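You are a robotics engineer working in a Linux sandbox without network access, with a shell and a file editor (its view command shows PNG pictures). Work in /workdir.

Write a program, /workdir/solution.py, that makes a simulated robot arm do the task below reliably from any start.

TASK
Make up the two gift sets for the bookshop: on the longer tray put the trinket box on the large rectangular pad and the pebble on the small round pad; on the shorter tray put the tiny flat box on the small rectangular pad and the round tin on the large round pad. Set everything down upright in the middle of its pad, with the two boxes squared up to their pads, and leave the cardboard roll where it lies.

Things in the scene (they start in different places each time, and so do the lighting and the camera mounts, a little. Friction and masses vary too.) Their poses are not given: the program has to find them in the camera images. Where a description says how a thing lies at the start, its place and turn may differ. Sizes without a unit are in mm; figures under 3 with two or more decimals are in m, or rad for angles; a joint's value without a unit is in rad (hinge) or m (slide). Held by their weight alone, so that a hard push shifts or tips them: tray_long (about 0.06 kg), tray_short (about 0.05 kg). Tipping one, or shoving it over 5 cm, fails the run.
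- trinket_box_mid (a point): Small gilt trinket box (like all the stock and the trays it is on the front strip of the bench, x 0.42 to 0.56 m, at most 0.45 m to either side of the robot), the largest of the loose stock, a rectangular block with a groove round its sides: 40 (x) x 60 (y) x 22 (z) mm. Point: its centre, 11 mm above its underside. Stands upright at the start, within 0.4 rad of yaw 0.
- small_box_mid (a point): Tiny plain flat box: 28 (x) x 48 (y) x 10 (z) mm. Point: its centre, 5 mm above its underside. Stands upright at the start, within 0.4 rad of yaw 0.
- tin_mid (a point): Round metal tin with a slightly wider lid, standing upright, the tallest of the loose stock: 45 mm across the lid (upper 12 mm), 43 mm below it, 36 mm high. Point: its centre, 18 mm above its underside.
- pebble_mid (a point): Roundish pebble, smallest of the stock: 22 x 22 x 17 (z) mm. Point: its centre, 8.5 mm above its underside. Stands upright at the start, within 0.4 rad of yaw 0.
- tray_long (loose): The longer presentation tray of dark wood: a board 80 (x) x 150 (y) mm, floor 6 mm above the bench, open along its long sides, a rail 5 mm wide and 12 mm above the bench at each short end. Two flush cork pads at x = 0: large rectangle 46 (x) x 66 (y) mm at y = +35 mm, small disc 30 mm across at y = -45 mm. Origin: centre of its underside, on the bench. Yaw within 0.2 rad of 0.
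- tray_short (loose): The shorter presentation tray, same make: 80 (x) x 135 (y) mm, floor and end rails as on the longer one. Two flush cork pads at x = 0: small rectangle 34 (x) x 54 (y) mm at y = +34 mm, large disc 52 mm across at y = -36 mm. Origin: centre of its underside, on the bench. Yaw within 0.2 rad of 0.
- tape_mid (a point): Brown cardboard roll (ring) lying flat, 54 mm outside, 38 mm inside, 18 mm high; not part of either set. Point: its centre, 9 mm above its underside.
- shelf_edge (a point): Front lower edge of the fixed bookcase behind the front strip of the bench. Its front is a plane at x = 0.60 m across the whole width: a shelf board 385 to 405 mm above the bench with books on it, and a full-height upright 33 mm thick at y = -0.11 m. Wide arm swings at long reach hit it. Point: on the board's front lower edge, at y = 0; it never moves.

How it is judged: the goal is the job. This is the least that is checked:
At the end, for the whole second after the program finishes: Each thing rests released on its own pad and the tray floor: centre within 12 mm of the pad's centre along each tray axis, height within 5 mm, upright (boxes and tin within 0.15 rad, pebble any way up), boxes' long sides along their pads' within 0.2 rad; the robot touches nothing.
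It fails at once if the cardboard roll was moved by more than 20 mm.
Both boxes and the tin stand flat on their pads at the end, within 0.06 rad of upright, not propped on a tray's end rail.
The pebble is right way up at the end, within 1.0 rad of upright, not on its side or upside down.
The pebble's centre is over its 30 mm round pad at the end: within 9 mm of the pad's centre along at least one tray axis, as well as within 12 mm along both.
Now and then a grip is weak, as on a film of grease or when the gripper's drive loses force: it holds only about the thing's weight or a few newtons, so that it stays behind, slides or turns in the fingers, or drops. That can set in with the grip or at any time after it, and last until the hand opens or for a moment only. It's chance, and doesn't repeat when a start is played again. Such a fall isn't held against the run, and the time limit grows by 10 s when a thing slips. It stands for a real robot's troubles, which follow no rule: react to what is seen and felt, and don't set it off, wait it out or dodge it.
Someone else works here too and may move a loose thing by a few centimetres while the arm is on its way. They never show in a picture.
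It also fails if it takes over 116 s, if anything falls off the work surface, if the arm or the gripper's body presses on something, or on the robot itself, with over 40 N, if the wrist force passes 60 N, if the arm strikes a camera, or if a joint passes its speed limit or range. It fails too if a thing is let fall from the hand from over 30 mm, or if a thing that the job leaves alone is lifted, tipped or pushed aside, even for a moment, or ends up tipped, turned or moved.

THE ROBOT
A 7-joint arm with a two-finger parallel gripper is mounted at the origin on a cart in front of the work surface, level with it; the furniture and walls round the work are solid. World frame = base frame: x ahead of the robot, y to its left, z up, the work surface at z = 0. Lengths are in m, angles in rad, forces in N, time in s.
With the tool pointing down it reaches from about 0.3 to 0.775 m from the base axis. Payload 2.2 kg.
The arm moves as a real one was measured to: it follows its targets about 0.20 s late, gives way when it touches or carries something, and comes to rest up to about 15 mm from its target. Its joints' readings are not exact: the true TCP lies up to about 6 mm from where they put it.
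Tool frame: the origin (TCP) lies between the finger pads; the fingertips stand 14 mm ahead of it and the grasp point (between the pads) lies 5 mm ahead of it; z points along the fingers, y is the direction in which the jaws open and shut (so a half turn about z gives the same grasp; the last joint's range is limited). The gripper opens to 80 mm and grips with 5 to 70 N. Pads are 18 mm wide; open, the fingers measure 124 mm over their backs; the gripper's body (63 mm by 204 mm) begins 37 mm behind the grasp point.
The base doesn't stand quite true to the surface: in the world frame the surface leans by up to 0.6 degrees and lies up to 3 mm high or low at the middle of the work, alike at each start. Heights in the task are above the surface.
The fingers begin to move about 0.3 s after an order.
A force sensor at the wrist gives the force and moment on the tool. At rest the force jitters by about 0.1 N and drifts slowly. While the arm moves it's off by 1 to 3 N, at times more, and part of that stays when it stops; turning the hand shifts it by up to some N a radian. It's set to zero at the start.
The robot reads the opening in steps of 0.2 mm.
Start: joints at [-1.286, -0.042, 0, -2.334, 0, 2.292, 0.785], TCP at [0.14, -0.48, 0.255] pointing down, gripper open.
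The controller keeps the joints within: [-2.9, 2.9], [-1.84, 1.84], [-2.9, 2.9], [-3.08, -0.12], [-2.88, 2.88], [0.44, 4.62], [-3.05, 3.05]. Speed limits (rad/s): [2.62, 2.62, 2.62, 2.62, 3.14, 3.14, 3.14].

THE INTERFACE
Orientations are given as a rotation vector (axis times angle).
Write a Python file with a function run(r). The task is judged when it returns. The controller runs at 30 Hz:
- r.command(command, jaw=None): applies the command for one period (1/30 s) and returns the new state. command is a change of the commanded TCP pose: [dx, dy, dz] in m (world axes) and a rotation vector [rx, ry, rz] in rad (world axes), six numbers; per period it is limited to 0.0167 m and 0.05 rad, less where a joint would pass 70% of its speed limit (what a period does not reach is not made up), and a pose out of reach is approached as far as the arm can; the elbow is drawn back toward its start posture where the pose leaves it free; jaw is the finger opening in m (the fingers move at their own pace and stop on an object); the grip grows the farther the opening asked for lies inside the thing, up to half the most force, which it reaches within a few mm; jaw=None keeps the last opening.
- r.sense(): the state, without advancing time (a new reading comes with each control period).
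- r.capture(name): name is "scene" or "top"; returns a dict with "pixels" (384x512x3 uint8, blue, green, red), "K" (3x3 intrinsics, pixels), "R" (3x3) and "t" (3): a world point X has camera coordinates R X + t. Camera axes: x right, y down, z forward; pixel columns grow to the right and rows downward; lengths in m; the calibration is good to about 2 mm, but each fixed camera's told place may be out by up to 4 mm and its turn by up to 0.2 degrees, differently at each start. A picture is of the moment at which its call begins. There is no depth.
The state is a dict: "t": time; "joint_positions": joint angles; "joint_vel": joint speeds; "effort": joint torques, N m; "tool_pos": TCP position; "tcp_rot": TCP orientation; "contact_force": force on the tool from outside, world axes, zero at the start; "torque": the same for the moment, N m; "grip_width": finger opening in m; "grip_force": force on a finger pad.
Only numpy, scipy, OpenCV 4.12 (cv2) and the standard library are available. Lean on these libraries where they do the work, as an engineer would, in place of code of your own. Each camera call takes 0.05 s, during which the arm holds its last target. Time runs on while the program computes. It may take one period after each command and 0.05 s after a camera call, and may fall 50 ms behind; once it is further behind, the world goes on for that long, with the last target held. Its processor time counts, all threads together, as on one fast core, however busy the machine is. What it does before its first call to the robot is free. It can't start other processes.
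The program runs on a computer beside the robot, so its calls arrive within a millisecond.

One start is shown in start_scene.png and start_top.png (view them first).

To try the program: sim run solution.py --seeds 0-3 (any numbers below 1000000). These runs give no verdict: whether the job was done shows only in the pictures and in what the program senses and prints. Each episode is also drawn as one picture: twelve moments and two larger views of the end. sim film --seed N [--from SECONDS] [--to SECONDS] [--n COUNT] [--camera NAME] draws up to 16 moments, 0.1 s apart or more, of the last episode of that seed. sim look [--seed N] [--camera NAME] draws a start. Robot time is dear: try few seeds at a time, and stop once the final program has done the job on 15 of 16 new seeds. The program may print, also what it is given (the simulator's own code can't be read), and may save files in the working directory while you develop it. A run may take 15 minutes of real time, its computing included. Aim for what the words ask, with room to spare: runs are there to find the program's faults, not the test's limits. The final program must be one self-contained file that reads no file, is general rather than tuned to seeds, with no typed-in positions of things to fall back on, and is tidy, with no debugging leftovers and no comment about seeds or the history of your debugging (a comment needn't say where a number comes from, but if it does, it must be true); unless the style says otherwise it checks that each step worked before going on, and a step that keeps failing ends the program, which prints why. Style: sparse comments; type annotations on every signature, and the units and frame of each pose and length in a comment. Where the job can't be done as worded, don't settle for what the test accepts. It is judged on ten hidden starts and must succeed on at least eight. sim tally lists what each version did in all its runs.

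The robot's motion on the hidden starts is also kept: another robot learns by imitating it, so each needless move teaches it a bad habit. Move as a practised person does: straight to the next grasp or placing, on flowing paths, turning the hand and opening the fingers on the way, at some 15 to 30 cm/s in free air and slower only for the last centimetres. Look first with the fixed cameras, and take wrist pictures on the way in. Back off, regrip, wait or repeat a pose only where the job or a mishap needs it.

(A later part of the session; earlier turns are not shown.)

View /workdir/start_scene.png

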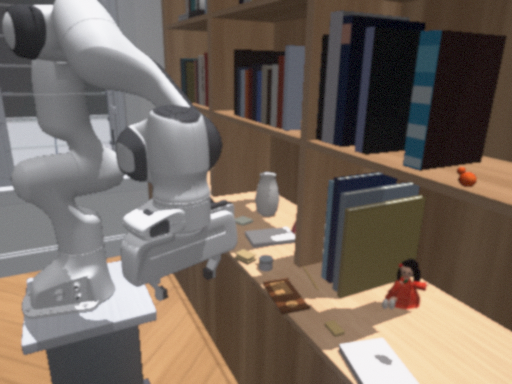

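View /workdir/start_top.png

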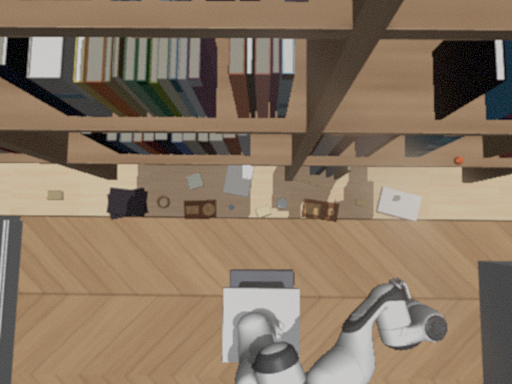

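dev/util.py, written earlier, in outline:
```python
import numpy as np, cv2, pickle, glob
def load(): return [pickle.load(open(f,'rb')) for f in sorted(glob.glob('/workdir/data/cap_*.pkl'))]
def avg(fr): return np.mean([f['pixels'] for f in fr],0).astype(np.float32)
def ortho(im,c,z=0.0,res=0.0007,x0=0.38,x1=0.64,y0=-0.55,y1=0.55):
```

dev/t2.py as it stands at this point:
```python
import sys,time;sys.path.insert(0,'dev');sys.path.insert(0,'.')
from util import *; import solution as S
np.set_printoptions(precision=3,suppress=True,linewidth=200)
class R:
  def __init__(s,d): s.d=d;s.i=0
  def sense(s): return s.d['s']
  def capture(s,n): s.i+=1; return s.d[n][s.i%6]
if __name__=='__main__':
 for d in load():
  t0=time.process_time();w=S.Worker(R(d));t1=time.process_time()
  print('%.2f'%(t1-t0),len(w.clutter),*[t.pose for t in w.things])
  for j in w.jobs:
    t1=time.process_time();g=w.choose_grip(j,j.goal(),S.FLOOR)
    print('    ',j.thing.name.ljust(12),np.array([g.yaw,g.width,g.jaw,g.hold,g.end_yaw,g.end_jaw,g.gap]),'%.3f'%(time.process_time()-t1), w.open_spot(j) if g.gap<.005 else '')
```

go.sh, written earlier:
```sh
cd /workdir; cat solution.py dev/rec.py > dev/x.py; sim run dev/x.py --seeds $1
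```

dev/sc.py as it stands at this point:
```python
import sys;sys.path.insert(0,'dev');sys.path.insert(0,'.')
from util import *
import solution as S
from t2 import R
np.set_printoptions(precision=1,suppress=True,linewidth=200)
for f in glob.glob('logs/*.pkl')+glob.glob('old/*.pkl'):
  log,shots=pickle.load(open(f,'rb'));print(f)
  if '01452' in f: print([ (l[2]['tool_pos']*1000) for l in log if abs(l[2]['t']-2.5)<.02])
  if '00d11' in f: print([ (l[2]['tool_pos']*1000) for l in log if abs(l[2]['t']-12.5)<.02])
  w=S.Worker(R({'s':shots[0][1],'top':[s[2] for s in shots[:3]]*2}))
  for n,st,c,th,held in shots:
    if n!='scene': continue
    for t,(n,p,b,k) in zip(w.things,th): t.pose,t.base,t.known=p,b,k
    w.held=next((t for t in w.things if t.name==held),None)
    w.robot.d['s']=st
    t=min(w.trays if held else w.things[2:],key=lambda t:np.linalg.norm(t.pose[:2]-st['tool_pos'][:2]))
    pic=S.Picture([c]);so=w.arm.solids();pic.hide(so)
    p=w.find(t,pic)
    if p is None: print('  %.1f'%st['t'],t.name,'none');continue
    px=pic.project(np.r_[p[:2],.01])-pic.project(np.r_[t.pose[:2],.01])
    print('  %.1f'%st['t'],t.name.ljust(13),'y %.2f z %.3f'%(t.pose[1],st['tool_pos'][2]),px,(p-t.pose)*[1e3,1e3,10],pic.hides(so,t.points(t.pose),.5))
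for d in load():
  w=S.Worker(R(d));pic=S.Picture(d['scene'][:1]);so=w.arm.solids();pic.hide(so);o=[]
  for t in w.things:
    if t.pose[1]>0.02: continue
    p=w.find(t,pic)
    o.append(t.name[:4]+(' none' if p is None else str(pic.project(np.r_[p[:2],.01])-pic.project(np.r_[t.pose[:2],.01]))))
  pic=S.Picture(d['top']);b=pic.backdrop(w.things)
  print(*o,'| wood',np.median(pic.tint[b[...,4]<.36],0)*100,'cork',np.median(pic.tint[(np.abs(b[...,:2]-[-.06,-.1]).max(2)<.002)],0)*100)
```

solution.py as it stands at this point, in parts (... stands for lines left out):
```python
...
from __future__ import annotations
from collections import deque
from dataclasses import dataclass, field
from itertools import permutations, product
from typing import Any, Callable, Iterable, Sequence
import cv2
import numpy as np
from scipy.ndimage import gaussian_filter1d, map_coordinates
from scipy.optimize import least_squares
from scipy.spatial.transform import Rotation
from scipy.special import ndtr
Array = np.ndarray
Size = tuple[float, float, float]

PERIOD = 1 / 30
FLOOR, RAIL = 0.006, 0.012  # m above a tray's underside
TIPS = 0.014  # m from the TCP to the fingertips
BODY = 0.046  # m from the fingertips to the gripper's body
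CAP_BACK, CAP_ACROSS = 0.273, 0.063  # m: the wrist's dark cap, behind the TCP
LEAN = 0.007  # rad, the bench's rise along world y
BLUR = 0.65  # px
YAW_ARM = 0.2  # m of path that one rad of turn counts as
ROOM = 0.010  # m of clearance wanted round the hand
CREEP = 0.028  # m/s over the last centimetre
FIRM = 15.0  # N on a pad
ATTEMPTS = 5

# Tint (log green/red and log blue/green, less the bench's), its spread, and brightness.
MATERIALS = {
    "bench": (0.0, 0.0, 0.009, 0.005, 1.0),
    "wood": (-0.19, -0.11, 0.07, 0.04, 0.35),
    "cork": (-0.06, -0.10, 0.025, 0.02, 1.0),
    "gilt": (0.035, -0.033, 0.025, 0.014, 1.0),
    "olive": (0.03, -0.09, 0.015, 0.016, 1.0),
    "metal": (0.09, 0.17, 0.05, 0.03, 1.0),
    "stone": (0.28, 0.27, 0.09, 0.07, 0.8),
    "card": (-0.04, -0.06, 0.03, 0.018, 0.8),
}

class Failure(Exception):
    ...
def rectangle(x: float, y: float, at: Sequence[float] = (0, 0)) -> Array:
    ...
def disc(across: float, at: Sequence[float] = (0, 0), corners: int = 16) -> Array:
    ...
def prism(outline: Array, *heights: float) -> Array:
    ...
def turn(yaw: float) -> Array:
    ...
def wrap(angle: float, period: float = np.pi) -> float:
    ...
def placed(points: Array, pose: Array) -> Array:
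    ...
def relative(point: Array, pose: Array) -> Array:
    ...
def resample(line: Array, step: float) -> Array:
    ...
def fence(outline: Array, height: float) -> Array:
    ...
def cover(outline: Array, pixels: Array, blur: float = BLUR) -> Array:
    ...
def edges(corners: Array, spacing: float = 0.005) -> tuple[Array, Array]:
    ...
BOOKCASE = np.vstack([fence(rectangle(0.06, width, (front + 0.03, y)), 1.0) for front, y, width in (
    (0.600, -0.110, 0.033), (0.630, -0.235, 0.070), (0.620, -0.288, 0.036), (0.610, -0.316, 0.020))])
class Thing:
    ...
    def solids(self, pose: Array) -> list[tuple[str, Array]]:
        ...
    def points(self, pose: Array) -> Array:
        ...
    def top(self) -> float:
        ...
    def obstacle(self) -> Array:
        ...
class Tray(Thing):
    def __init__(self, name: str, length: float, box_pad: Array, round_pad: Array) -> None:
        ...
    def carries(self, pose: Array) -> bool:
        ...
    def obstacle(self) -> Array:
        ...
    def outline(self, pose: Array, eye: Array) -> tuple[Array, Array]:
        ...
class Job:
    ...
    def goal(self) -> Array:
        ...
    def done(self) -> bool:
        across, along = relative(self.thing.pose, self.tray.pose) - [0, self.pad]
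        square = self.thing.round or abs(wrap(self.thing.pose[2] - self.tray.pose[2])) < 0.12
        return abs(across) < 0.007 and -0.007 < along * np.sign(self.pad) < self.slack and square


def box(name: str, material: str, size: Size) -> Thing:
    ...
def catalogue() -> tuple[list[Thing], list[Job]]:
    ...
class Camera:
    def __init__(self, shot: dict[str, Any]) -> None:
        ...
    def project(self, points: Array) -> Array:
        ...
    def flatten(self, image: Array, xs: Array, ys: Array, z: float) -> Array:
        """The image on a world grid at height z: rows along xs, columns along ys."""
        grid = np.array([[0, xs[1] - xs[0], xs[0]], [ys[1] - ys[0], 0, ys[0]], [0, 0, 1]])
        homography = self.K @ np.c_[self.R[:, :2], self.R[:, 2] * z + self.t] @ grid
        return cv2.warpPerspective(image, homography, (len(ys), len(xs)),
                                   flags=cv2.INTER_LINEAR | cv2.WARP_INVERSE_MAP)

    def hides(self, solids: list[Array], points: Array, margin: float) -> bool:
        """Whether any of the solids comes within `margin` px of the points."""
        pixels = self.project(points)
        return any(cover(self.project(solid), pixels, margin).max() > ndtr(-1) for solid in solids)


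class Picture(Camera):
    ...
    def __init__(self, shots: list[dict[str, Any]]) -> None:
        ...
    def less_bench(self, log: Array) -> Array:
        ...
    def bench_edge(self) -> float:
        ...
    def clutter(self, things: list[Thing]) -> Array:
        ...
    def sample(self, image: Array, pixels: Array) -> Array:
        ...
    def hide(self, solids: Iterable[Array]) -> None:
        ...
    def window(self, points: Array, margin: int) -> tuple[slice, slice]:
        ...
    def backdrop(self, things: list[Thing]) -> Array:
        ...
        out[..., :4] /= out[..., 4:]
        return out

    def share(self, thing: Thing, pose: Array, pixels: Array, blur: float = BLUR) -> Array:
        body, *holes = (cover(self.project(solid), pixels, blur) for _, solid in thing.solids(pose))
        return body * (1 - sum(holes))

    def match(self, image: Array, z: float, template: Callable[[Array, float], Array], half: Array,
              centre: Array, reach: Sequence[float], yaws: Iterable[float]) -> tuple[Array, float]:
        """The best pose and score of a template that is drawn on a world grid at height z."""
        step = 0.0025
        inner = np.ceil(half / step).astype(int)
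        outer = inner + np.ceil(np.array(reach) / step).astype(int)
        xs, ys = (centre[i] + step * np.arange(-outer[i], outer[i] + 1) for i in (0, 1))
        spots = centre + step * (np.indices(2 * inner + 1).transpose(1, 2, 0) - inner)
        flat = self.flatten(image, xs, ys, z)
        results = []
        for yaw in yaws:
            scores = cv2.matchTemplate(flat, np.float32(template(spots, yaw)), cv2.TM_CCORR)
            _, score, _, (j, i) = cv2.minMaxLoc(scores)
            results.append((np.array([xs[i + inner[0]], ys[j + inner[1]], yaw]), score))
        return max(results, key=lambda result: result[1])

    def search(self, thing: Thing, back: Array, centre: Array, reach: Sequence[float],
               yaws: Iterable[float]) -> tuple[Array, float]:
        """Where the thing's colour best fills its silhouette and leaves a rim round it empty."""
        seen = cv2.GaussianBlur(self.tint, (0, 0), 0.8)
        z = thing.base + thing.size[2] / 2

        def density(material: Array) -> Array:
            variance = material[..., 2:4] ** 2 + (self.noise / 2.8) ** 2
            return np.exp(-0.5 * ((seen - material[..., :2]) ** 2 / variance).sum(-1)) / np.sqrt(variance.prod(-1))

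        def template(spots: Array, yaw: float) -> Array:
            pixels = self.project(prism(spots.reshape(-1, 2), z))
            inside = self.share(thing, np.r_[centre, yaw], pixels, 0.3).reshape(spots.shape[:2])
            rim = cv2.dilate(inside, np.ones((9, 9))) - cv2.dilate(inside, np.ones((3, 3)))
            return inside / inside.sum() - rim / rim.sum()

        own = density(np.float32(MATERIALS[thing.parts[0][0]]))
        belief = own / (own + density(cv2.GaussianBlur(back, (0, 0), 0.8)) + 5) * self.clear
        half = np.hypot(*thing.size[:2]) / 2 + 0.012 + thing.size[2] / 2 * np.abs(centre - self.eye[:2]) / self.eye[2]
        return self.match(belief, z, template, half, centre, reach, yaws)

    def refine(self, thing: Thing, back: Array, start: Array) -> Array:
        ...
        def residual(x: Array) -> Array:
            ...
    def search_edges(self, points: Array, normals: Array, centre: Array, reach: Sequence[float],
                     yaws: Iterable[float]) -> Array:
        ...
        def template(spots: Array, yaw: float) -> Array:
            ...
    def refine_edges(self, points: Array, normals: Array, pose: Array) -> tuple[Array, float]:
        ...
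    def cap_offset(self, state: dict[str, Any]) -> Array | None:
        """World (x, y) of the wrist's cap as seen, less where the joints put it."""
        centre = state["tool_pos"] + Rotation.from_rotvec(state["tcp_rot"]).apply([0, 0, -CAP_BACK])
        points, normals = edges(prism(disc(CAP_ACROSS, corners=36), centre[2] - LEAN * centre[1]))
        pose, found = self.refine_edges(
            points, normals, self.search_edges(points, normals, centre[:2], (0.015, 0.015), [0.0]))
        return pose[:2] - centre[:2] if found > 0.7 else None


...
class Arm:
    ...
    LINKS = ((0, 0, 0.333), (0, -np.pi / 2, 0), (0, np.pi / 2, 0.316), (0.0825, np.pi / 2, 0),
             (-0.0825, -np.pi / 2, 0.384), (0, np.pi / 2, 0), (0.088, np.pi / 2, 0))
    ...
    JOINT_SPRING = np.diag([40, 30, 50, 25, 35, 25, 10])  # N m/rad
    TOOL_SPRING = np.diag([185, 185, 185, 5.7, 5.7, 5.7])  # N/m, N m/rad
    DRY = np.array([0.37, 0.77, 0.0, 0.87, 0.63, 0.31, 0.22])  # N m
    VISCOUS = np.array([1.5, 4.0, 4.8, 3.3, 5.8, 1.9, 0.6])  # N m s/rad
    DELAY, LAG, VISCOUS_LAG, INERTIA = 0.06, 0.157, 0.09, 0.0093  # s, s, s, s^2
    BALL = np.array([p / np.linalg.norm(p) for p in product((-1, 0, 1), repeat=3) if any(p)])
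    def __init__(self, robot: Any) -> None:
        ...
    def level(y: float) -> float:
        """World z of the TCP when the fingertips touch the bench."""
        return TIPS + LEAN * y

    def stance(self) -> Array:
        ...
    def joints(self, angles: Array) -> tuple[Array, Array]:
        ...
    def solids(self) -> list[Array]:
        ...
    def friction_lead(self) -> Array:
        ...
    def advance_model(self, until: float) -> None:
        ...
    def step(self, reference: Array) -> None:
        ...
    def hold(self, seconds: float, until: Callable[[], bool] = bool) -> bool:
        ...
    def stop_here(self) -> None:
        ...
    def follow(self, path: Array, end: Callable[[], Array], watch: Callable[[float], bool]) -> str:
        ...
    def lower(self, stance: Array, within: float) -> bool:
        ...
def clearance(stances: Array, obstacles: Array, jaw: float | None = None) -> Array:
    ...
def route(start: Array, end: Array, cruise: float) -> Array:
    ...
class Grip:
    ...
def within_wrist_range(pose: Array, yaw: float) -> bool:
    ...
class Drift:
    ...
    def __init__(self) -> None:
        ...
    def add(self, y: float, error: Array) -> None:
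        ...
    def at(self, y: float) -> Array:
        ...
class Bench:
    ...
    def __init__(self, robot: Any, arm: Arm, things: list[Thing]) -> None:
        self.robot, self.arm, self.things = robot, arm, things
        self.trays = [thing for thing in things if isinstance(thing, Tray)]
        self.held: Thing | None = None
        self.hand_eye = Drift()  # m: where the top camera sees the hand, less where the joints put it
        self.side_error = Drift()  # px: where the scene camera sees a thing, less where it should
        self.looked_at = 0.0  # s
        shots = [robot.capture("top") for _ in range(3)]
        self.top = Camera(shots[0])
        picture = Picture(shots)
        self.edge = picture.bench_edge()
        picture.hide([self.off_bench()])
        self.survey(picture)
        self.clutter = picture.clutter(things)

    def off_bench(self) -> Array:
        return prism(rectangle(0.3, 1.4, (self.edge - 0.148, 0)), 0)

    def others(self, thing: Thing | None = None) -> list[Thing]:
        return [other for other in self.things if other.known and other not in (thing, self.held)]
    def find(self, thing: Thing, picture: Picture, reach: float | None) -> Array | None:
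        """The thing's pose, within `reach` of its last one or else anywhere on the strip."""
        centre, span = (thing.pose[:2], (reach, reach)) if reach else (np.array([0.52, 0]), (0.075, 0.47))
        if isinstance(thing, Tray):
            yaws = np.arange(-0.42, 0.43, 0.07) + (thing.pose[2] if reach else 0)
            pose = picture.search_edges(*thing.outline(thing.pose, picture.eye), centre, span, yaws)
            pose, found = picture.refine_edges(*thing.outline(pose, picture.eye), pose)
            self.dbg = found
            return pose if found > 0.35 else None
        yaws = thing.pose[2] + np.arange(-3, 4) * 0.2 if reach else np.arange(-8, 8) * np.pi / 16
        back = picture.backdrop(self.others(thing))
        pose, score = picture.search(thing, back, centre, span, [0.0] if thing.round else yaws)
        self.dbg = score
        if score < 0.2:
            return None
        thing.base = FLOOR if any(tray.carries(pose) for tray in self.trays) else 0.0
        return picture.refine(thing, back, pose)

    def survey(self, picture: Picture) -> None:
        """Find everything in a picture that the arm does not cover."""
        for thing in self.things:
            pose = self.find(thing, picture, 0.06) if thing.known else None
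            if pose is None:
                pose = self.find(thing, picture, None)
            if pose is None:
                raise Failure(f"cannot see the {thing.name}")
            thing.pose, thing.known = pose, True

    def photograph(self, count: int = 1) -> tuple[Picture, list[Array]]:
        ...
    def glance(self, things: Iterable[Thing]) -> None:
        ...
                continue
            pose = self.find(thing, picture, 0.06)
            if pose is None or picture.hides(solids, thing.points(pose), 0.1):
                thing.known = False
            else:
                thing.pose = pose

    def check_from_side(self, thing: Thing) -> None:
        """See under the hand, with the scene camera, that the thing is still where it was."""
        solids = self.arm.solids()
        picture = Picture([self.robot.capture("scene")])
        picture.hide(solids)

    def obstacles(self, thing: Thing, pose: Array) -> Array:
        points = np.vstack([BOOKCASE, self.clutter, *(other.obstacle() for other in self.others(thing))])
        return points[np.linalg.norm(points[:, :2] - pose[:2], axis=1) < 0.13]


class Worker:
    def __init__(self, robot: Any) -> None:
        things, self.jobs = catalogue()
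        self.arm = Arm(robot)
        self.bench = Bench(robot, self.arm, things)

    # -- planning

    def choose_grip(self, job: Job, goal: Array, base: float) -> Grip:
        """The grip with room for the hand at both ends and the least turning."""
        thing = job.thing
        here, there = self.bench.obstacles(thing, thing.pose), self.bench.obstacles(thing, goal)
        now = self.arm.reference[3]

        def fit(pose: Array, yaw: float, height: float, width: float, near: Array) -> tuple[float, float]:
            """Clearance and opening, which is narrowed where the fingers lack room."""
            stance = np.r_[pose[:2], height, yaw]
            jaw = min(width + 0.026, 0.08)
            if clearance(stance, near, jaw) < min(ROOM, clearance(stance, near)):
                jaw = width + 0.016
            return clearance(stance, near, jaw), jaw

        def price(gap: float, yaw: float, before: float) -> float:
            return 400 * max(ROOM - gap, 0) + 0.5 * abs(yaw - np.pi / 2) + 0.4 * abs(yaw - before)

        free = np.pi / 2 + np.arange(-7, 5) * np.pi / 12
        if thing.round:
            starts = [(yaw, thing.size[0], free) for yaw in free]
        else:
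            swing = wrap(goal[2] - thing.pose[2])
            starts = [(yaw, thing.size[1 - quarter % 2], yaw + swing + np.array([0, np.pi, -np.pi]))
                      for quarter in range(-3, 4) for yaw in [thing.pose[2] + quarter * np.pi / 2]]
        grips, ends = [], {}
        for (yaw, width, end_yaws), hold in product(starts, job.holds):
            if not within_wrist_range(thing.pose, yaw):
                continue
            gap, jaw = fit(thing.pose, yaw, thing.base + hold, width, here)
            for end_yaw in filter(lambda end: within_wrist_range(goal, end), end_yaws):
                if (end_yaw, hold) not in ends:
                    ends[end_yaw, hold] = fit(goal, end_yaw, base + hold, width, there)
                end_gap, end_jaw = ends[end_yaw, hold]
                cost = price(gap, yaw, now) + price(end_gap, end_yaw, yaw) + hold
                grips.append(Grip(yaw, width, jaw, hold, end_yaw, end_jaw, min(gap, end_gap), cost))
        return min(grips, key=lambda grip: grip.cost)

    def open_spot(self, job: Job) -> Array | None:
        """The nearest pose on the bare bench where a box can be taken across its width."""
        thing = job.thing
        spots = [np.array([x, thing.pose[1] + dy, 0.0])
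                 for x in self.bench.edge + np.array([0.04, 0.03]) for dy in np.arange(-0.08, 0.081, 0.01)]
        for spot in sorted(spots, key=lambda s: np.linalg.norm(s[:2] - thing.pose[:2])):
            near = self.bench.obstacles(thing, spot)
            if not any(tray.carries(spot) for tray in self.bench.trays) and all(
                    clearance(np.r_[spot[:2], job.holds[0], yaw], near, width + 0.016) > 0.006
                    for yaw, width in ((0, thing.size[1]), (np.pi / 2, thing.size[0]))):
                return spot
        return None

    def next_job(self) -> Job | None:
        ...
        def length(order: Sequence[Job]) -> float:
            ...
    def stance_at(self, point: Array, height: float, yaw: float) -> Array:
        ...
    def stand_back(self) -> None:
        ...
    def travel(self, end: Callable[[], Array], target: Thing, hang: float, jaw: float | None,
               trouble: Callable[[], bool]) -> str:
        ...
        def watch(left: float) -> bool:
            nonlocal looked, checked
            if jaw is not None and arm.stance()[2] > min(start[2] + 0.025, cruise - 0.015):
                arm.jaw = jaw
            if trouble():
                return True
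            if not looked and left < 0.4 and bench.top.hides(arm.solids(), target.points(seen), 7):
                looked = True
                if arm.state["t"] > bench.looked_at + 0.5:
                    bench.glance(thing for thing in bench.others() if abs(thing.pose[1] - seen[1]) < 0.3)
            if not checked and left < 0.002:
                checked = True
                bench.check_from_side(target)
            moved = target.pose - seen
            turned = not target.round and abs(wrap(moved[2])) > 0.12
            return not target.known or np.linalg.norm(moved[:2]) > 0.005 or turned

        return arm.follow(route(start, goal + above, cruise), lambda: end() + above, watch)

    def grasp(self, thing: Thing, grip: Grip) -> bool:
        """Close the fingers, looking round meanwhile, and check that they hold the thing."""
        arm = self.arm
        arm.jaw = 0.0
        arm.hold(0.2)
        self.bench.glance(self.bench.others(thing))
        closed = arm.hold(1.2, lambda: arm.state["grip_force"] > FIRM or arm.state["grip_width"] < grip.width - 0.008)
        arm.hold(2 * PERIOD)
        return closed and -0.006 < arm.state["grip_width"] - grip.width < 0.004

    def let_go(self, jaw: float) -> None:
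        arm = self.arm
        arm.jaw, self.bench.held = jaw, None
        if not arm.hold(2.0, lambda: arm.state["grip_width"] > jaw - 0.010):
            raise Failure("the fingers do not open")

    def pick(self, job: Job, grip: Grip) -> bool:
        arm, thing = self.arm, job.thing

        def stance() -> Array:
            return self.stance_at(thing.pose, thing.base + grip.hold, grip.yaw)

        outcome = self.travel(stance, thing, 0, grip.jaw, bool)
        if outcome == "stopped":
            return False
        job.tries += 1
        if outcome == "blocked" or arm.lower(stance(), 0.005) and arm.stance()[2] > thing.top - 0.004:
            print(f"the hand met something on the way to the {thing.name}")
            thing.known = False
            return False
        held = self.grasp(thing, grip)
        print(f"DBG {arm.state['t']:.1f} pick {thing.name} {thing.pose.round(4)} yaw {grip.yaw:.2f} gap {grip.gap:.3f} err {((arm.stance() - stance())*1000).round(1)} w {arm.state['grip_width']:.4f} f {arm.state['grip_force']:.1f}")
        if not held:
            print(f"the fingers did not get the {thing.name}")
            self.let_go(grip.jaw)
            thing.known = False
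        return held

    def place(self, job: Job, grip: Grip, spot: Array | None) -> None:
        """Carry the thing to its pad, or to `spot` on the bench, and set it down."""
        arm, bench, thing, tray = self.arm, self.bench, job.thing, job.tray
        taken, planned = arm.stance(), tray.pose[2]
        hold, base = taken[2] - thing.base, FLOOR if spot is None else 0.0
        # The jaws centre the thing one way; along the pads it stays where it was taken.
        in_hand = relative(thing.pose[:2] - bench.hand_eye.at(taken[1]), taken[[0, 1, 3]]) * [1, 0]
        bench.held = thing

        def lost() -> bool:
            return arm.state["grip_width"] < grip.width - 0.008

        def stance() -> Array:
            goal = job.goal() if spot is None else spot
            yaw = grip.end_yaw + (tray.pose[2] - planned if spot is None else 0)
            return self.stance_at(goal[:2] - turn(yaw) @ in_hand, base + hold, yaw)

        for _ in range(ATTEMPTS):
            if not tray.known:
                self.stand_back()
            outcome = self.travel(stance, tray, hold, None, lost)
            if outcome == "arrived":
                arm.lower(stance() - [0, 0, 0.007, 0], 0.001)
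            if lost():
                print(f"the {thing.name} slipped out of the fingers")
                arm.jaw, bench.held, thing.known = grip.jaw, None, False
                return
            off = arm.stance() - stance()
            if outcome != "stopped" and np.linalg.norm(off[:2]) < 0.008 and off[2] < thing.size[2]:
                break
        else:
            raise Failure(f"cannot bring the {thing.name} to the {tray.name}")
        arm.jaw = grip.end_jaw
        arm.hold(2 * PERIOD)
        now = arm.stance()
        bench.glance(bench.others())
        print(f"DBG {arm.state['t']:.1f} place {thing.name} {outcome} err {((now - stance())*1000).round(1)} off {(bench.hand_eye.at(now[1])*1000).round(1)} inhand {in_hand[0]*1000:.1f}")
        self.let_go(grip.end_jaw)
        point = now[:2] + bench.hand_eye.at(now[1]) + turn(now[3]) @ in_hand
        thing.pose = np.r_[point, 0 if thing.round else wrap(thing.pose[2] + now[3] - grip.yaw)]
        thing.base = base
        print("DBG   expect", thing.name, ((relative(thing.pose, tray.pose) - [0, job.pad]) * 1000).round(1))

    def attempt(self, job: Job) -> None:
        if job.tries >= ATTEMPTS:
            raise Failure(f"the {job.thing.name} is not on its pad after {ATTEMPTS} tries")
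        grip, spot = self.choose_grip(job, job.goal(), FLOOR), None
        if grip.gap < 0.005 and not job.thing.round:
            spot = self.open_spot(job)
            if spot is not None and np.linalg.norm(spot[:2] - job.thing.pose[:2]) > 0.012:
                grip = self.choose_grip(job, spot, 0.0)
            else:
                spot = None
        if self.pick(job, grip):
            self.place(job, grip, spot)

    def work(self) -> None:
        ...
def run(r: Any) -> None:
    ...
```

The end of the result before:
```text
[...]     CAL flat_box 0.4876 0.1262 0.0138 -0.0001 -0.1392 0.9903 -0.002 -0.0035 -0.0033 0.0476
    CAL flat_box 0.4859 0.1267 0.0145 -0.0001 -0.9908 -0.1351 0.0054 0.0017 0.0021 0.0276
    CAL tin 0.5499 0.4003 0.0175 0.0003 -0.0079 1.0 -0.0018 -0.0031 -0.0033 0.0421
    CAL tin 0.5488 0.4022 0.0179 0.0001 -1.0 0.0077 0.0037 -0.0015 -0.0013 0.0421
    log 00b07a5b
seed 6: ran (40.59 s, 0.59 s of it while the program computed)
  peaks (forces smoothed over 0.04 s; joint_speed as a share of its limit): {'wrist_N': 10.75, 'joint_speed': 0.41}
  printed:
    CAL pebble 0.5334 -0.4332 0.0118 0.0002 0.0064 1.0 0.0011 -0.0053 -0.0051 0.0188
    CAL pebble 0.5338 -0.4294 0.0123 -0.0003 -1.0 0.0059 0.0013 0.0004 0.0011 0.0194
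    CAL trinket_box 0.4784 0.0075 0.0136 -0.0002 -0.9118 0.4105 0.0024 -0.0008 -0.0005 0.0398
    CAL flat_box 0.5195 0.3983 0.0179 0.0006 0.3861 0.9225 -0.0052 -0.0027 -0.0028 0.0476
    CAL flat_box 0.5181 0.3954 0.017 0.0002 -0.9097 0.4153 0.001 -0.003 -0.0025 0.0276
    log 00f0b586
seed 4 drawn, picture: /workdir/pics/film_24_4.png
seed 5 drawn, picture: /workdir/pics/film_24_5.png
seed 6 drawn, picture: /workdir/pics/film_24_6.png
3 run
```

```bash
cd /workdir; cat > data/cal.txt <<'E'
0.4959 -0.0959 0.0127 0.0003 0.0028 1.0 0.0005 -0.0017 -0.0015 0.0423
0.5037 0.01 0.0134 -0.0001 -0.233 0.9725 0.0019 -0.0005 -0.0003 0.0476
0.5035 0.0112 0.0139 -0.0001 -0.9765 -0.2155 0.0096 0.0059 0.0066 0.0276
0.4919 0.0877 0.0136 0.0001 -0.0083 1.0 -0.0014 -0.002 -0.0018 0.0188
0.5322 0.4019 0.0173 0.0002 0.133 0.9911 -0.0042 -0.0029 -0.0029 0.0598
0.5312 0.3991 0.0175 0.0002 -0.9911 0.1335 0.0062 0.0009 0.0012 0.0398
0.5295 -0.4091 0.0118 0.0004 -0.0255 0.9997 0.0059 -0.0017 -0.0014 0.0598
0.5294 -0.4038 0.0125 -0.0003 -0.9994 -0.0343 0.0058 0.0043 0.0047 0.0398
0.5311 -0.1144 0.0128 0.0 -0.0048 1.0 0.001 -0.0029 -0.0028 0.0188
0.4876 0.1262 0.0138 -0.0001 -0.1392 0.9903 -0.002 -0.0035 -0.0033 0.0476
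0.4859 0.1267 0.0145 -0.0001 -0.9908 -0.1351 0.0054 0.0017 0.0021 0.0276
0.5499 0.4003 0.0175 0.0003 -0.0079 1.0 -0.0018 -0.0031 -0.0033 0.0421
0.5488 0.4022 0.0179 0.0001 -1.0 0.0077 0.0037 -0.0015 -0.0013 0.0421
0.5334 -0.4332 0.0118 0.0002 0.0064 1.0 0.0011 -0.0053 -0.0051 0.0188
0.5338 -0.4294 0.0123 -0.0003 -1.0 0.0059 0.0013 0.0004 0.0011 0.0194
0.4784 0.0075 0.0136 -0.0002 -0.9118 0.4105 0.0024 -0.0008 -0.0005 0.0398
0.5195 0.3983 0.0179 0.0006 0.3861 0.9225 -0.0052 -0.0027 -0.0028 0.0476
0.5181 0.3954 0.017 0.0002 -0.9097 0.4153 0.001 -0.003 -0.0025 0.0276
E
python3 - <<'E'
import numpy as np
np.set_printoptions(precision=2,suppress=True,linewidth=200)
d=np.loadtxt('/workdir/data/cal.txt');y=d[:,1]
z=d[:,2]-abs(d[:,3]);p=np.polyfit(y,z,2);print(p*1e3,(z-np.polyval(p,y))*1e3)
A=np.c_[d[:,4],d[:,4]*y,d[:,5],d[:,5]*y];b=d[:,6]-d[:,8];c=np.linalg.lstsq(A,b,rcond=None)[0];print(c*1e3,(b-A@c)*1e3)
E
python3 - <<'E'
s=open('/workdir/solution.py').read()
def rep(a,b):
    global s
    assert a in s,a
    s=s.replace(a,b)
rep("return TIPS + LEAN * y","return 0.0134 + LEAN * y + 0.006 * y ** 2")
rep('''        """World z of the TCP when the fingertips touch the bench."""''','''        """World z that the TCP reads when the fingertips touch the bench (measured by touch)."""''')
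rep('''        """World (x, y) of the wrist's cap as seen, less where the joints put it."""''','''        """World (x, y) of the TCP, judged by the wrist's cap, less where the joints put it."""''')
rep("return pose[:2] - centre[:2] if found","return pose[:2] - centre[:2] + [1, centre[1]] @ CAP_TO_TCP if found")
rep("LEAN = 0.007 ","CAP_TO_TCP = np.array([[-0.0031, 0.0024], [-0.0048, -0.0078]])  # m in world (x, y), and per m of y\nLEAN = 0.007 ")
open('/workdir/solution.py','w').write(s)
E
cat > dev/t2.py <<'E'
import sys,time;sys.path.insert(0,'dev');sys.path.insert(0,'.')
from util import *; import solution as S
class R:
  def __init__(s,d): s.d=d;s.i=0
  def sense(s): return s.d['s']
  def capture(s,n): s.i+=1; return s.d[n][s.i%len(s.d[n])]
def replay(f):
  log,shots=pickle.load(open(f,'rb'))
  r=R({'s':shots[0][1],'top':[s[2] for s in shots[:3]],'scene':[s[2] for s in shots if s[0]=='scene']});w=S.Worker(r);b=w.bench
  def setup(shot):
    n,st,c,th,held=shot
    for t,(n_,p,ba,k) in zip(b.things,th): t.pose,t.base,t.known=p.copy(),ba,k
    b.held=next((t for t in b.things if t.name==held),None); r.d['s']=st; r.d[n]=[c]
  return log,shots,w,b,setup
E
cat > dev/sc.py <<'E'
import sys;sys.path.insert(0,'dev');sys.path.insert(0,'.')
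from t2 import *
np.set_printoptions(precision=1,suppress=True,linewidth=200)
for f in glob.glob('logs/*.pkl')+['old/01452fd3.pkl','old/00d11d21.pkl']:
  log,shots,w,b,setup=replay(f);print(f)
  for sh in shots:
    if sh[0]!='scene': continue
    setup(sh);st=sh[1]
    t=min(b.trays if b.held else b.things[2:],key=lambda t:np.linalg.norm(t.pose[:2]-st['tool_pos'][:2]))
    pic=S.Picture([sh[2]]);so=w.arm.solids();pic.hide(so);o=[]
    for u in (t,*b.trays):
      p=b.find(u,pic,0.025)
      vis=pic.sample(pic.clear,pic.project(u.points(u.pose))).mean()
      o.append('%.2f %.1f '%(b.dbg,vis)+('none' if p is None else str(pic.project(np.r_[p[:2],.01])-pic.project(np.r_[u.pose[:2],.01]))))
    print('  %4.1f'%st['t'],t.name.ljust(13),'y %5.2f'%t.pose[1],*[x.ljust(24) for x in o],[round(float(x.pose[1]),2) for x in b.trays])
E
python3 dev/sc.py
```

```text
[ 8.16  6.78 13.22] [-0.25  0.01  0.5  -0.38 -0.16  0.07 -0.41  0.39  0.25 -0.51  0.19 -0.04  0.53 -0.22  0.19  0.13  0.08 -0.38]
[-2.8  -4.99  2.46 -8.  ] [-1.22 -0.78  0.73 -1.39  0.08  0.35  1.55  0.51  0.41 -0.62  0.1   2.2   0.2   0.28 -0.49 -0.67  0.11 -0.55]
logs/00aa6578.pkl
   3.1 tin           y -0.10 0.54 0.7 [0.1 0.6]       0.82 1.0 [-0.2  0.3]     0.77 1.0 [1.1 0.4]       [0.25, -0.26]
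  10.1 flat box      y  0.01 0.85 1.0 [0.1 0. ]       0.61 0.7 [0.1 0.2]       0.80 1.0 [1.  0.3]       [0.25, -0.26]
  17.6 flat box      y  0.01 0.81 1.0 [-0.7  0.3]     0.16 0.2 none            0.75 1.0 [1.  0.4]       [0.26, -0.26]
  25.1 pebble        y  0.09 0.77 1.0 [-0.   0.9]     0.49 0.6 [0.1 0.2]       0.78 1.0 [1.1 0.4]       [0.25, -0.26]
  32.7 trinket box   y  0.40 0.35 0.8 [-0.8  0.1]     0.79 1.0 [-0.2  0.3]     0.77 1.0 [1.  0.3]       [0.25, -0.26]
  40.1 trinket box   y  0.40 0.72 1.0 [-0.2  2.4]     0.77 1.0 [-0.   0.3]     0.76 1.0 [1.  0.4]       [0.25, -0.26]
logs/00b07a5b.pkl
   2.8 trinket box   y -0.41 0.50 0.8 [1.5 0.4]       0.64 1.0 [1.  0.6]       0.75 1.0 [-0.   0.5]     [-0.26, 0.26]
  10.3 trinket box   y -0.40 0.83 0.9 [ 0.5 -0.2]     0.38 0.5 [1.5 0.8]       0.78 1.0 [-0.1  0.5]     [-0.26, 0.26]
  18.2 pebble        y -0.12 0.76 1.0 [0.5 0.7]       0.62 1.0 [0.8 0.7]       0.78 1.0 [-0.1  0.5]     [-0.26, 0.26]
  25.5 flat box      y  0.12 0.78 1.0 [0.2 0.3]       0.57 1.0 [0.7 0.7]       0.42 0.6 [0.2 0.2]       [-0.26, 0.26]
  32.8 flat box      y  0.12 0.80 1.0 [-0.1  0.1]     0.57 1.0 [0.7 0.7]       0.27 0.5 none            [-0.26, 0.26]
  40.6 tin           y  0.40 0.54 0.8 [-0.4  0.9]     0.60 1.0 [0.7 0.7]       0.83 1.0 [-0.1  0.4]     [-0.26, 0.26]
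  48.3 tin           y  0.40 0.58 1.0 [-0.4  0.9]     0.59 1.0 [0.7 0.6]       0.78 1.0 [-0.2  0.4]     [-0.26, 0.26]
logs/00f0b586.pkl
   2.8 pebble        y -0.44 0.07 0.1 none            0.86 1.0 [-0.3 -0.4]     0.63 0.9 [-0.7 -0.8]     [0.25, -0.29]
  10.4 pebble        y -0.43 0.75 1.0 [-1.  -0.8]     0.87 1.0 [-0.2 -0.3]     0.28 0.3 none            [0.25, -0.29]
  18.3 trinket box   y  0.01 0.78 1.0 [-0.   0.6]     0.13 0.2 none            0.75 1.0 [-0.9 -0.8]     [0.25, -0.29]
  26.1 flat box      y  0.39 0.84 1.0 [-0.4 -0.2]     0.82 1.0 [-0.3 -0.3]     0.72 1.0 [-1.  -0.9]     [0.25, -0.29]
  33.6 flat box      y  0.39 0.85 1.0 [-0.4 -0.2]     0.89 1.0 [-0.3 -0.4]     0.70 1.0 [-1.  -0.9]     [0.25, -0.29]
old/01452fd3.pkl
   3.6 trinket box   y -0.42 0.64 1.0 [-1.9  0.5]     0.73 1.0 [-1.7  0.2]     0.83 1.0 [-1.5  0.6]     [0.25, -0.25]
   9.0 longer tray   y  0.25 0.78 1.0 [-1.4  0.1]     0.78 1.0 [-1.4  0.1]     0.88 1.0 [-1.6  0.7]     [0.25, -0.25]
  11.4 pebble        y  0.39 0.72 1.0 [-1.6  0.2]     0.70 1.0 [-1.4 -0.1]     0.86 1.0 [-1.6  0.7]     [0.25, -0.25]
  14.5 longer tray   y  0.25 0.46 1.0 [-1.9 -0.2]     0.46 1.0 [-1.9 -0.2]     0.88 1.0 [-1.7  0.7]     [0.25, -0.25]
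  17.1 tin           y  0.11 0.52 1.0 [-2.1  0.4]     0.39 0.9 [-1.7  0.1]     0.89 1.0 [-1.7  0.7]     [0.25, -0.25]
  21.8 tin           y  0.11 0.56 1.0 [-2.1  0.1]     0.35 0.9 [-2.   0.1]     0.91 1.0 [-1.7  0.7]     [0.25, -0.25]
  25.6 shorter tray  y -0.25 0.60 1.0 [-1.7  0.1]     0.46 1.0 [-2.   0.1]     0.60 1.0 [-1.7  0.1]     [0.25, -0.25]
  28.8 flat box      y -0.05 0.76 1.0 [-1.8  0.1]     0.29 0.7 none            0.62 1.0 [-1.4  0.8]     [0.25, -0.25]
  32.0 shorter tray  y -0.25 0.59 1.0 [-2.1  0.2]     0.49 1.0 [-2.   0.1]     0.59 1.0 [-2.1  0.2]     [0.25, -0.25]
old/00d11d21.pkl
   3.3 pebble        y -0.38 0.76 1.0 [-1.   0.7]     0.22 0.3 none            0.72 1.0 [-0.8  0.5]     [-0.26, 0.24]
   6.0 longer tray   y -0.26 0.40 0.8 [-0.5 -0.4]     0.40 0.8 [-0.5 -0.4]     0.73 1.0 [-0.7  0.6]     [-0.26, 0.24]
   9.1 tin           y -0.12 0.72 1.0 [-0.8  1. ]     0.62 1.0 [-1.3  0.2]     0.72 1.0 [-0.8  0.6]     [-0.26, 0.24]
  12.8 shorter tray  y  0.24 0.47 0.9 [-0.8  0.4]     0.57 1.0 [-1.   0.5]     0.47 0.9 [-0.8  0.4]     [-0.26, 0.24]
  15.8 flat box      y  0.01 0.86 1.0 [-0.6 -0.1]     0.57 1.0 [-1.1  0.5]     0.20 0.7 none            [-0.26, 0.24]
  19.1 shorter tray  y  0.24 0.52 1.0 [-0.3  0.5]     0.59 1.0 [-1.   0.6]     0.52 1.0 [-0.3  0.5]     [-0.26, 0.24]
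  22.1 trinket box   y  0.44 0.76 1.0 [-0.6  0.4]     0.57 1.0 [-1.   0.5]     0.40 1.0 [-0.8  0.4]     [-0.26, 0.24]
  27.1 longer tray   y -0.26 0.57 1.0 [-1.5  0.1]     0.57 1.0 [-1.5  0.1]     0.44 1.0 [-0.4  0.4]     [-0.26, 0.24]
```

```bash
cd /workdir; python3 - <<'E'
s=open('solution.py').read()
def rep(a,b):
    global s
    assert a in s,a
    s=s.replace(a,b)
def between(a,b,new):
    global s
    i=s.index(a);j=s.index(b,i);s=s[:i]+new+s[j:]
rep("[[-0.0031, 0.0024], [-0.0048, -0.0078]]","[[-0.0028, 0.0024], [-0.005, -0.008]]")
rep("0.0134 + LEAN * y + 0.006 * y ** 2","0.0132 + LEAN * y + 0.008 * y ** 2")
rep("        seen = cv2.GaussianBlur(self.tint, (0, 0), 0.8)\n","        blur = 0.8 if thing.round else thing.size[0] / 0.032  # px\n        seen = cv2.GaussianBlur(self.tint, (0, 0), blur)\n")
rep("(self.noise / 2.8) ** 2","(self.noise / (3.5 * blur)) ** 2")
rep("cv2.GaussianBlur(back, (0, 0), 0.8)","cv2.GaussianBlur(back, (0, 0), blur)")
rep('"gilt": (0.035, -0.033, 0.025, 0.014, 1.0)','"gilt": (0.03, -0.03, 0.025, 0.014, 1.0)')
rep('"wood": (-0.19, -0.11,','"wood": (-0.22, -0.11,')
rep("(np.array([0.52, 0]), (0.075, 0.47))","(np.array([0.525, 0]), (0.08, 0.48))")
rep("return pose if found > 0.35 else None","return pose if found > 0.3 else None")
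rep('''        self.clutter = picture.clutter(things)
''','''        self.clutter = picture.clutter(things)
        near = min(self.trays, key=lambda tray: tray.pose[1])
        side = Picture([robot.capture("scene")])
        pose = self.find(near, side, 0.04)
        if pose is not None:
            self.side_error.add(near.pose[1], side.displacement(near, pose))
''')
rep('''    def hides(self, solids''','''    def displacement(self, thing: Thing, pose: Array) -> Array:
        """How far, in px, `pose` lies from the thing's own."""
        return self.project(np.r_[pose[:2], thing.top]) - self.project(np.r_[thing.pose[:2], thing.top])

    def hides(self, solids''')
rep('''        for thing in self.things:
            pose = self.find(thing, picture, 0.06) if''','''        for thing in self.things:
            if thing is self.held:
                continue
            pose = self.find(thing, picture, 0.06) if''')
between("    def check_from_side","    def obstacles",'''    def check_from_side(self, thing: Thing) -> None:
        """See under the hand, with the scene camera, that the thing is still where it was."""
        solids = self.arm.solids()
        picture = Picture([self.robot.capture("scene")])
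        error = self.side_error.at(thing.pose[1])
        picture.K[:2, 2] += error
        is_tray = isinstance(thing, Tray)
        in_front = [other for other in self.others(thing) if other.pose[1] < thing.pose[1] and other.top > RAIL]
        picture.hide([*solids, *(other.points(other.pose) for other in in_front)])
        if picture.in_view(thing) < (0.5 if is_tray else 0.75):
            print("DBG side hidden", thing.name)
            return
        pose = self.find(thing, picture, 0.06 if is_tray else 0.025)
        if pose is None:
            print("DBG side none", thing.name)
            thing.known = is_tray
            return
        shift = picture.displacement(thing, pose)
        print("DBG side", thing.name, shift.round(1), round(self.dbg, 2))
        # A thing's top and sides differ in tint, which makes its row less sure than its column.
        tall = picture.K[1, 1] * thing.size[2] / np.linalg.norm(np.r_[thing.pose[:2], 0] - picture.eye)
        if np.linalg.norm(shift / [1.8, 1.8 + 0.25 * tall]) > 1:
            thing.known = False
        elif is_tray:
            self.side_error.add(thing.pose[1], error + shift)

''')
rep('''    def match(self''','''    def in_view(self, thing: Thing) -> float:
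        """The share of the thing's silhouette that is not blanked."""
        points = thing.points(thing.pose)
        window = self.window(points, 1)
        share = cover(self.project(points), self.grid[window].reshape(-1, 2))
        return float(share @ self.clear[window].ravel() / (share.sum() + 1e-9))

    def match(self''')
rep("if not checked and left < 0.002:","if not checked and np.linalg.norm(arm.stance()[:2] - goal[:2]) < 0.015:")
between("    def grasp(self","    def let_go",'''    def grasp(self, thing: Thing, grip: Grip) -> bool:
        """Close the fingers, looking round meanwhile, and check that they hold the thing firmly."""
        arm = self.arm
        for _ in range(3):
            arm.jaw = 0.0
            arm.hold(0.2)
            self.bench.glance(self.bench.others(thing))
            arm.hold(0.9, lambda: arm.state["grip_force"] > FIRM or arm.state["grip_width"] < grip.width - 0.008)
            fits = -0.006 < arm.state["grip_width"] - grip.width < 0.004
            if fits and arm.state["grip_force"] > FIRM:
                self.bench.held = thing
                return True
            print(f"the grip on the {thing.name} is weak" if fits else f"the fingers missed the {thing.name}")
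            self.let_go(grip.jaw)
            if not fits:
                break
        thing.known = False
        return False

''')
rep('''        if not held:
            print(f"the fingers did not get the {thing.name}")
            self.let_go(grip.jaw)
            thing.known = False
''','')
rep("        bench.held = thing\n\n        def lost","\n        def lost")
rep('''        def stance() -> Array:
            goal = job.goal() if''','''        def weak_at_lift() -> bool:
            return arm.state["grip_force"] < FIRM / 2 and np.linalg.norm((arm.reference - taken)[:3]) < 0.025

        def stance() -> Array:
            goal = job.goal() if''')
rep('''            outcome = self.travel(stance, tray, hold, None, lost)
            if outcome == "arrived":
                arm.lower(stance() - [0, 0, 0.007, 0], 0.001)
''','''            outcome = self.travel(stance, tray, hold, None, lambda: lost() or weak_at_lift())
            if outcome == "arrived":
                arm.lower(stance() - [0, 0, 0.007, 0], 0.001)
            elif weak_at_lift() and not lost():
                print(f"the grip on the {thing.name} gave way")
                arm.lower(taken, 0.002)
                if not lost():
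                    self.let_go(grip.jaw)
                    arm.lower(taken, 0.005)
                    if not self.grasp(thing, grip):
                        return
''')
rep('def choose_grip(self, job: Job, goal: Array, base: float) -> Grip:\n        """The grip with room for the hand at both ends and the least turning."""',
    'def choose_grip(self, job: Job, start: Array, goal: Array, base: float) -> Grip:\n        """The grip with the least turning that has room at both poses; `base` is the goal\'s height."""')
i=s.index("    def choose_grip");j=s.index("    def open_spot")
s=s[:i]+s[i:j].replace("thing.pose","start")+s[j:]
between("        grip, spot = self.choose_grip(job, job.goal()","        if self.pick(job",'''        thing = job.thing
        grip = self.choose_grip(job, thing.pose, job.goal(), FLOOR)
        # A box that can only be taken in a way that does not fit on its tray is first drawn clear.
        spot = self.open_spot(job) if grip.gap < 0.005 and not thing.round else None
        if spot is not None and self.choose_grip(job, spot, job.goal(), FLOOR).gap > grip.gap + 0.003:
            grip = self.choose_grip(job, thing.pose, spot, 0.0)
        else:
            spot = None
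''')
open('solution.py','w').write(s)
E
mv logs/* old/; bash dev/go.sh 8-11
```

```text
seed 8: ran (34.79 s, 0.46 s of it while the program computed)
  peaks (forces smoothed over 0.04 s; joint_speed as a share of its limit): {'wrist_N': 3.82, 'joint_speed': 0.35}; upsets: ['trinket_box was moved 16 mm at 3.0 s']
  printed:
    DBG side trinket box [-0.2 -0.7] 0.6
    DBG 5.4 pick trinket box [ 0.5152 -0.0179 -0.236 ] yaw 1.33 gap 0.018 err [ 0.9 -0.6 -2.1 -5.2] w 0.0398 f 34.7
    DBG side longer tray [-0.3  0.7] 0.76
    DBG 8.7 place trinket box arrived err [ 1.2 -0.6 -4.2 -1.1] off [-4.5 -2.7] inhand 0.3
    DBG   expect trinket box [ 1.1 -1.7]
    DBG side pebble [0.3 0.3] 0.81
    DBG 12.2 pick pebble [0.4929 0.1059 0.    ] yaw 2.36 gap 0.010 err [ -0.    0.   -2.6 -12.1] w 0.0194 f 35.0
    DBG side longer tray [ 2.4 -1.2] 0.35
    DBG side longer tray [ 0.2 -0.2] 0.36
    DBG 17.7 place pebble arrived err [ 1.3 -0.2 -0.3  2.3] off [-5.  -2.6] inhand -0.0
    DBG   expect pebble [1.3 0.7]
    DBG side flat box [-0.5  0.1] 0.68
    DBG 21.0 pick flat box [ 0.54    0.4155 -0.3857] yaw 1.19 gap 0.012 err [ 0.2  0.3 -1.6  8.3] w 0.0276 f 35.0
    DBG side shorter tray [0.  0.2] 0.82
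    DBG 25.2 place flat box arrived err [2.  0.3 0.8 7.1] off [-5.7  0.1] inhand -0.4
    DBG   expect flat box [ 2.  -0.6]
    DBG side tin [-0.6  0.5] 0.52
    DBG 28.2 pick tin [ 0.4725 -0.1038  0.    ] yaw 1.57 gap 0.026 err [ 0.8  2.9 -3.  -8.6] w 0.0437 f 35.0
    DBG side shorter tray [-0.  -0.2] 0.62
    DBG 30.9 place tin arrived err [ 1.6 -0.1  0.3 17.3] off [-5.5  0.5] inhand -2.8
    DBG   expect tin [1.7 1. ]
    DBG stand back 31.375 []
    DBG final trinket box [-0.5  0.3] 0.012
    DBG final pebble [ 2.3 -1.6] -0.114
    DBG final flat box [1.4 0.6] -0.003
    DBG final tin [2.3 1.5] 0.042
    both gift sets are made up
    log 0081676e
seed 9: ran (43.17 s, 0.28 s of it while the program computed)
  peaks (forces smoothed over 0.04 s; joint_speed as a share of its limit): {'wrist_N': 8.42, 'joint_speed': 0.43}; upsets: ['trinket_box was moved 22 mm at 6.9 s']
  printed:
    DBG side tin [-0.3  0. ] 0.58
    DBG 5.0 pick tin [ 0.5202 -0.3979  0.    ] yaw 1.57 gap 0.034 err [-0.7 -0.8 -2.9 -6.3] w 0.0439 f 33.4
    DBG side shorter tray [ 0.2 -0.4] 0.78
    DBG 9.0 place tin arrived err [ 2.7  0.6 -0.3 -3.2] off [ 1.9 -0.7] inhand 0.8
    DBG   expect tin [2.8 1.1]
    DBG side trinket box [-4.1  1.4] 0.67
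    DBG stand back 11.5 ['trinket box']
    DBG side trinket box [-0.  -0.9] 0.68
    DBG 16.3 pick trinket box [ 0.4768  0.1007 -0.4186] yaw 1.16 gap 0.014 err [ -0.6   0.2  -2.4 -18.6] w 0.0398 f 34.6
    DBG side longer tray [ 0.1 -0. ] 0.88
    DBG 19.2 place trinket box arrived err [ 0.6 -1.8  0.9 -9.5] off [1.  3.3] inhand 0.1
    DBG   expect trinket box [ 0.4 -2.8]
    DBG side flat box [ 0.2 -0.3] 0.61
    DBG 22.7 pick flat box [ 0.538  -0.1011 -0.0604] yaw 3.08 gap 0.011 err [ 0.7  3.2 -2.1 -4. ] w 0.0476 f 35.7
    DBG side shorter tray [ 0.1 -0.1] 0.57
    DBG 24.6 place flat box arrived err [ 0.4  0.1 -0.7 -1.7] off [0.8 2.3] inhand 0.5
    DBG   expect flat box [ -72.5 -376.5]
    DBG side hidden flat box
    DBG 28.2 pick flat box [ 0.4844 -0.1009 -0.0017] yaw 1.57 gap 0.014 err [-0.  -0.1 -2.2  8.4] w 0.0276 f 35.0
    DBG side shorter tray [ 0.1 -0.1] 0.6
    DBG 31.6 place flat box arrived err [ 1.4  1.1 -0.3 -6.5] off [ 1.8 -1.2] inhand 0.1
    DBG   expect flat box [ 1.6 -0.2]
    DBG side pebble [0.  0.7] 0.73
    DBG 34.7 pick pebble [0.5077 0.4163 0.    ] yaw 1.57 gap 0.009 err [ 0.7  0.4 -1.3 13.4] w 0.0194 f 35.0
    DBG side longer tray [ 0.2 -0. ] 0.57
    DBG 39.3 place pebble arrived err [ 1.6 -0.3  0.5  4.3] off [0.8 3.8] inhand -0.3
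    DBG   expect pebble [1.6 0.5]
    DBG stand back 39.7917 []
    DBG final trinket box [-0.6 -3.6] 0.027
    DBG final pebble [2.1 0.1] -0.106
    DBG final flat box [2.1 0.6] 0.028
    DBG final tin [4.2 3. ] -0.085
    both gift sets are made up
    log 00fe67fb
seed 10: ran (41.13 s, 0.29 s of it while the program computed)
  peaks (forces smoothed over 0.04 s; joint_speed as a share of its limit): {'wrist_N': 7.09, 'joint_speed': 0.36}
  printed:
    DBG side tin [-0.2  0.3] 0.67
    DBG 5.5 pick tin [0.4814 0.0133 0.    ] yaw 1.57 gap 0.018 err [-0.  -1.1 -2.5 -5.3] w 0.0439 f 32.9
    DBG side shorter tray [ 0.  -0.1] 0.69
    DBG 8.4 place tin arrived err [1.8 1.3 0.1 9.1] off [-4.3  4. ] inhand 1.1
    DBG   expect tin [2.  2.1]
    DBG side flat box [-0.  0.] 0.92
    DBG 12.1 pick flat box [ 0.5209 -0.1323 -0.2607] yaw 2.88 gap 0.011 err [ 1.2  1.6 -2.1 -4.9] w 0.0476 f 35.1
    DBG side shorter tray [-0.  0.] 0.66
    DBG 13.9 place flat box arrived err [  2.   -0.3  -0.4 -16.7] off [-4.2  2.2] inhand 0.7
    DBG   expect flat box [17.3 95.3]
    DBG side hidden flat box
    DBG 17.5 pick flat box [ 0.484  -0.1326 -0.0167] yaw 1.55 gap 0.013 err [ 0.1 -0.  -2.2  9.3] w 0.0276 f 35.0
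    DBG side shorter tray [ 0. -0.] 0.64
    DBG 19.6 place flat box arrived err [  1.3   0.4   0.1 -10.3] off [-4.4  3.3] inhand 0.0
    DBG   expect flat box [ 1.3 -0.7]
    DBG side pebble [-0.3  0.1] 0.8
    DBG 23.6 pick pebble [0.4763 0.0969 0.    ] yaw 1.57 gap 0.010 err [-0.2 -0.1 -2.2 -5.7] w 0.0194 f 35.0
    DBG side longer tray [-0.2 -0. ] 0.61
    DBG 25.7 place pebble arrived err [ 1.8  1.5 -0.1 -4.1] off [-3.7 -0.8] inhand 0.1
    DBG   expect pebble [1.6 2.8]
    DBG side trinket box [-0.1  0.1] 0.77
    DBG 28.9 pick trinket box [0.5486 0.4013 0.0999] yaw 1.65 gap 0.022 err [ 0.9  0.8 -1.5 -2.4] w 0.0398 f 35.0
    DBG side longer tray [-0.2 -0.2] 0.8
    DBG 31.1 place trinket box arrived err [ 1.3 -0.2  0.1 20.2] off [-2.9 -1.1] inhand -0.7
    DBG   expect trinket box [ 1.3 -1. ]
    DBG side flat box [-0.5  0.2] 0.57
    DBG 35.6 pick flat box [ 0.4824 -0.2255  0.1324] yaw 1.69 gap 0.011 err [ 0.1  0.6 -2.   5.7] w 0.0276 f 34.9
    DBG side hidden shorter tray
    DBG 37.3 place flat box arrived err [  1.6  -0.3   0.  -13.8] off [-4.4  3.2] inhand -0.6
    DBG   expect flat box [ 1.5 -1.5]
    DBG stand back 37.7833 []
    DBG final trinket box [ 2.4 -1.2] 0.027
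    DBG final pebble [1.9 4.3] 0.149
    DBG final flat box [ 2.9 -6. ] -0.063
    DBG final tin [1.6 1.9] -0.157
    both gift sets are made up
    log 003497d3
seed 11: ran (33.81 s, 0.36 s of it while the program computed)
  peaks (forces smoothed over 0.04 s; joint_speed as a share of its limit): {'wrist_N': 5.84, 'joint_speed': 0.35}
  printed:
    DBG side flat box [-0.6  0.4] 0.88
    DBG 5.2 pick flat box [ 0.4852 -0.1179 -0.0698] yaw 1.51 gap 0.011 err [ 1.5 -0.5 -2.2 -5.2] w 0.0276 f 35.0
    DBG side shorter tray [-0.3 -0.3] 0.59
    DBG 7.3 place flat box arrived err [ 2.5 -0.1 -0.3 -2.2] off [-10.1   0.3] inhand 0.4
    DBG   expect flat box [ 2.5 -0.8]
    DBG side trinket box [-0.5  0. ] 0.72
    DBG 10.5 pick trinket box [ 0.5244 -0.0295 -0.0316] yaw 1.54 gap 0.025 err [ 0.5 -1.1 -2.  -4.4] w 0.0398 f 35.0
    DBG side longer tray [-0.4  0.1] 0.85
    DBG 13.5 place trinket box arrived err [ 1.2 -1.8 -0.6 -3.1] off [-8.9 -3.9] inhand 1.1
    DBG   expect trinket box [ 1.5 -2.5]
    DBG side pebble [-0.1 -0. ] 0.75
    DBG 16.5 pick pebble [0.5289 0.4202 0.    ] yaw 1.31 gap 0.012 err [ 0.2  0.3 -1.2 10.1] w 0.0196 f 35.1
    DBG side longer tray [ 0.1 -0.1] 0.63
    DBG 19.2 place pebble arrived err [ 2.6 -1.  -0.5  6.1] off [-9.1 -3.2] inhand -0.3
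    DBG   expect pebble [2.8 0.5]
    DBG side tin [-0.3  0.4] 0.62
    DBG 22.2 pick tin [0.4749 0.0672 0.    ] yaw 1.57 gap 0.010 err [ 0.  -1.6 -2.9  1.2] w 0.0439 f 33.5
    DBG side shorter tray [-0.2 -0.5] 0.59
    DBG 25.3 place tin arrived err [1.8 0.1 0.  8.4] off [-9.9  0.9] inhand 1.6
    DBG   expect tin [1.8 1.6]
    DBG side hidden flat box
    DBG 28.1 pick flat box [ 0.4873 -0.2076 -0.109 ] yaw 1.46 gap 0.011 err [ 1.1  0.9 -2.  -1.6] w 0.0278 f 34.5
    DBG side hidden shorter tray
    DBG 30.0 place flat box arrived err [ 1.3 -1.5 -0.1  9.1] off [-9.7  0.5] inhand -1.0
    DBG   expect flat box [ 1.6 -2.1]
    DBG stand back 30.4083 []
    DBG final trinket box [-0.3 -1. ] 0.004
    DBG final pebble [ 2.  -0.6] 0.204
    DBG final flat box [-0.4 -3.1] -0.079
    DBG final tin [-1.   1.9] 0.239
    both gift sets are made up
    log 001af6e9
seed 8 drawn, picture: /workdir/pics/film_28_8.png
seed 9 drawn, picture: /workdir/pics/film_28_9.png
seed 10 drawn, picture: /workdir/pics/film_28_10.png
seed 11 drawn, picture: /workdir/pics/film_28_11.png
4 run
```

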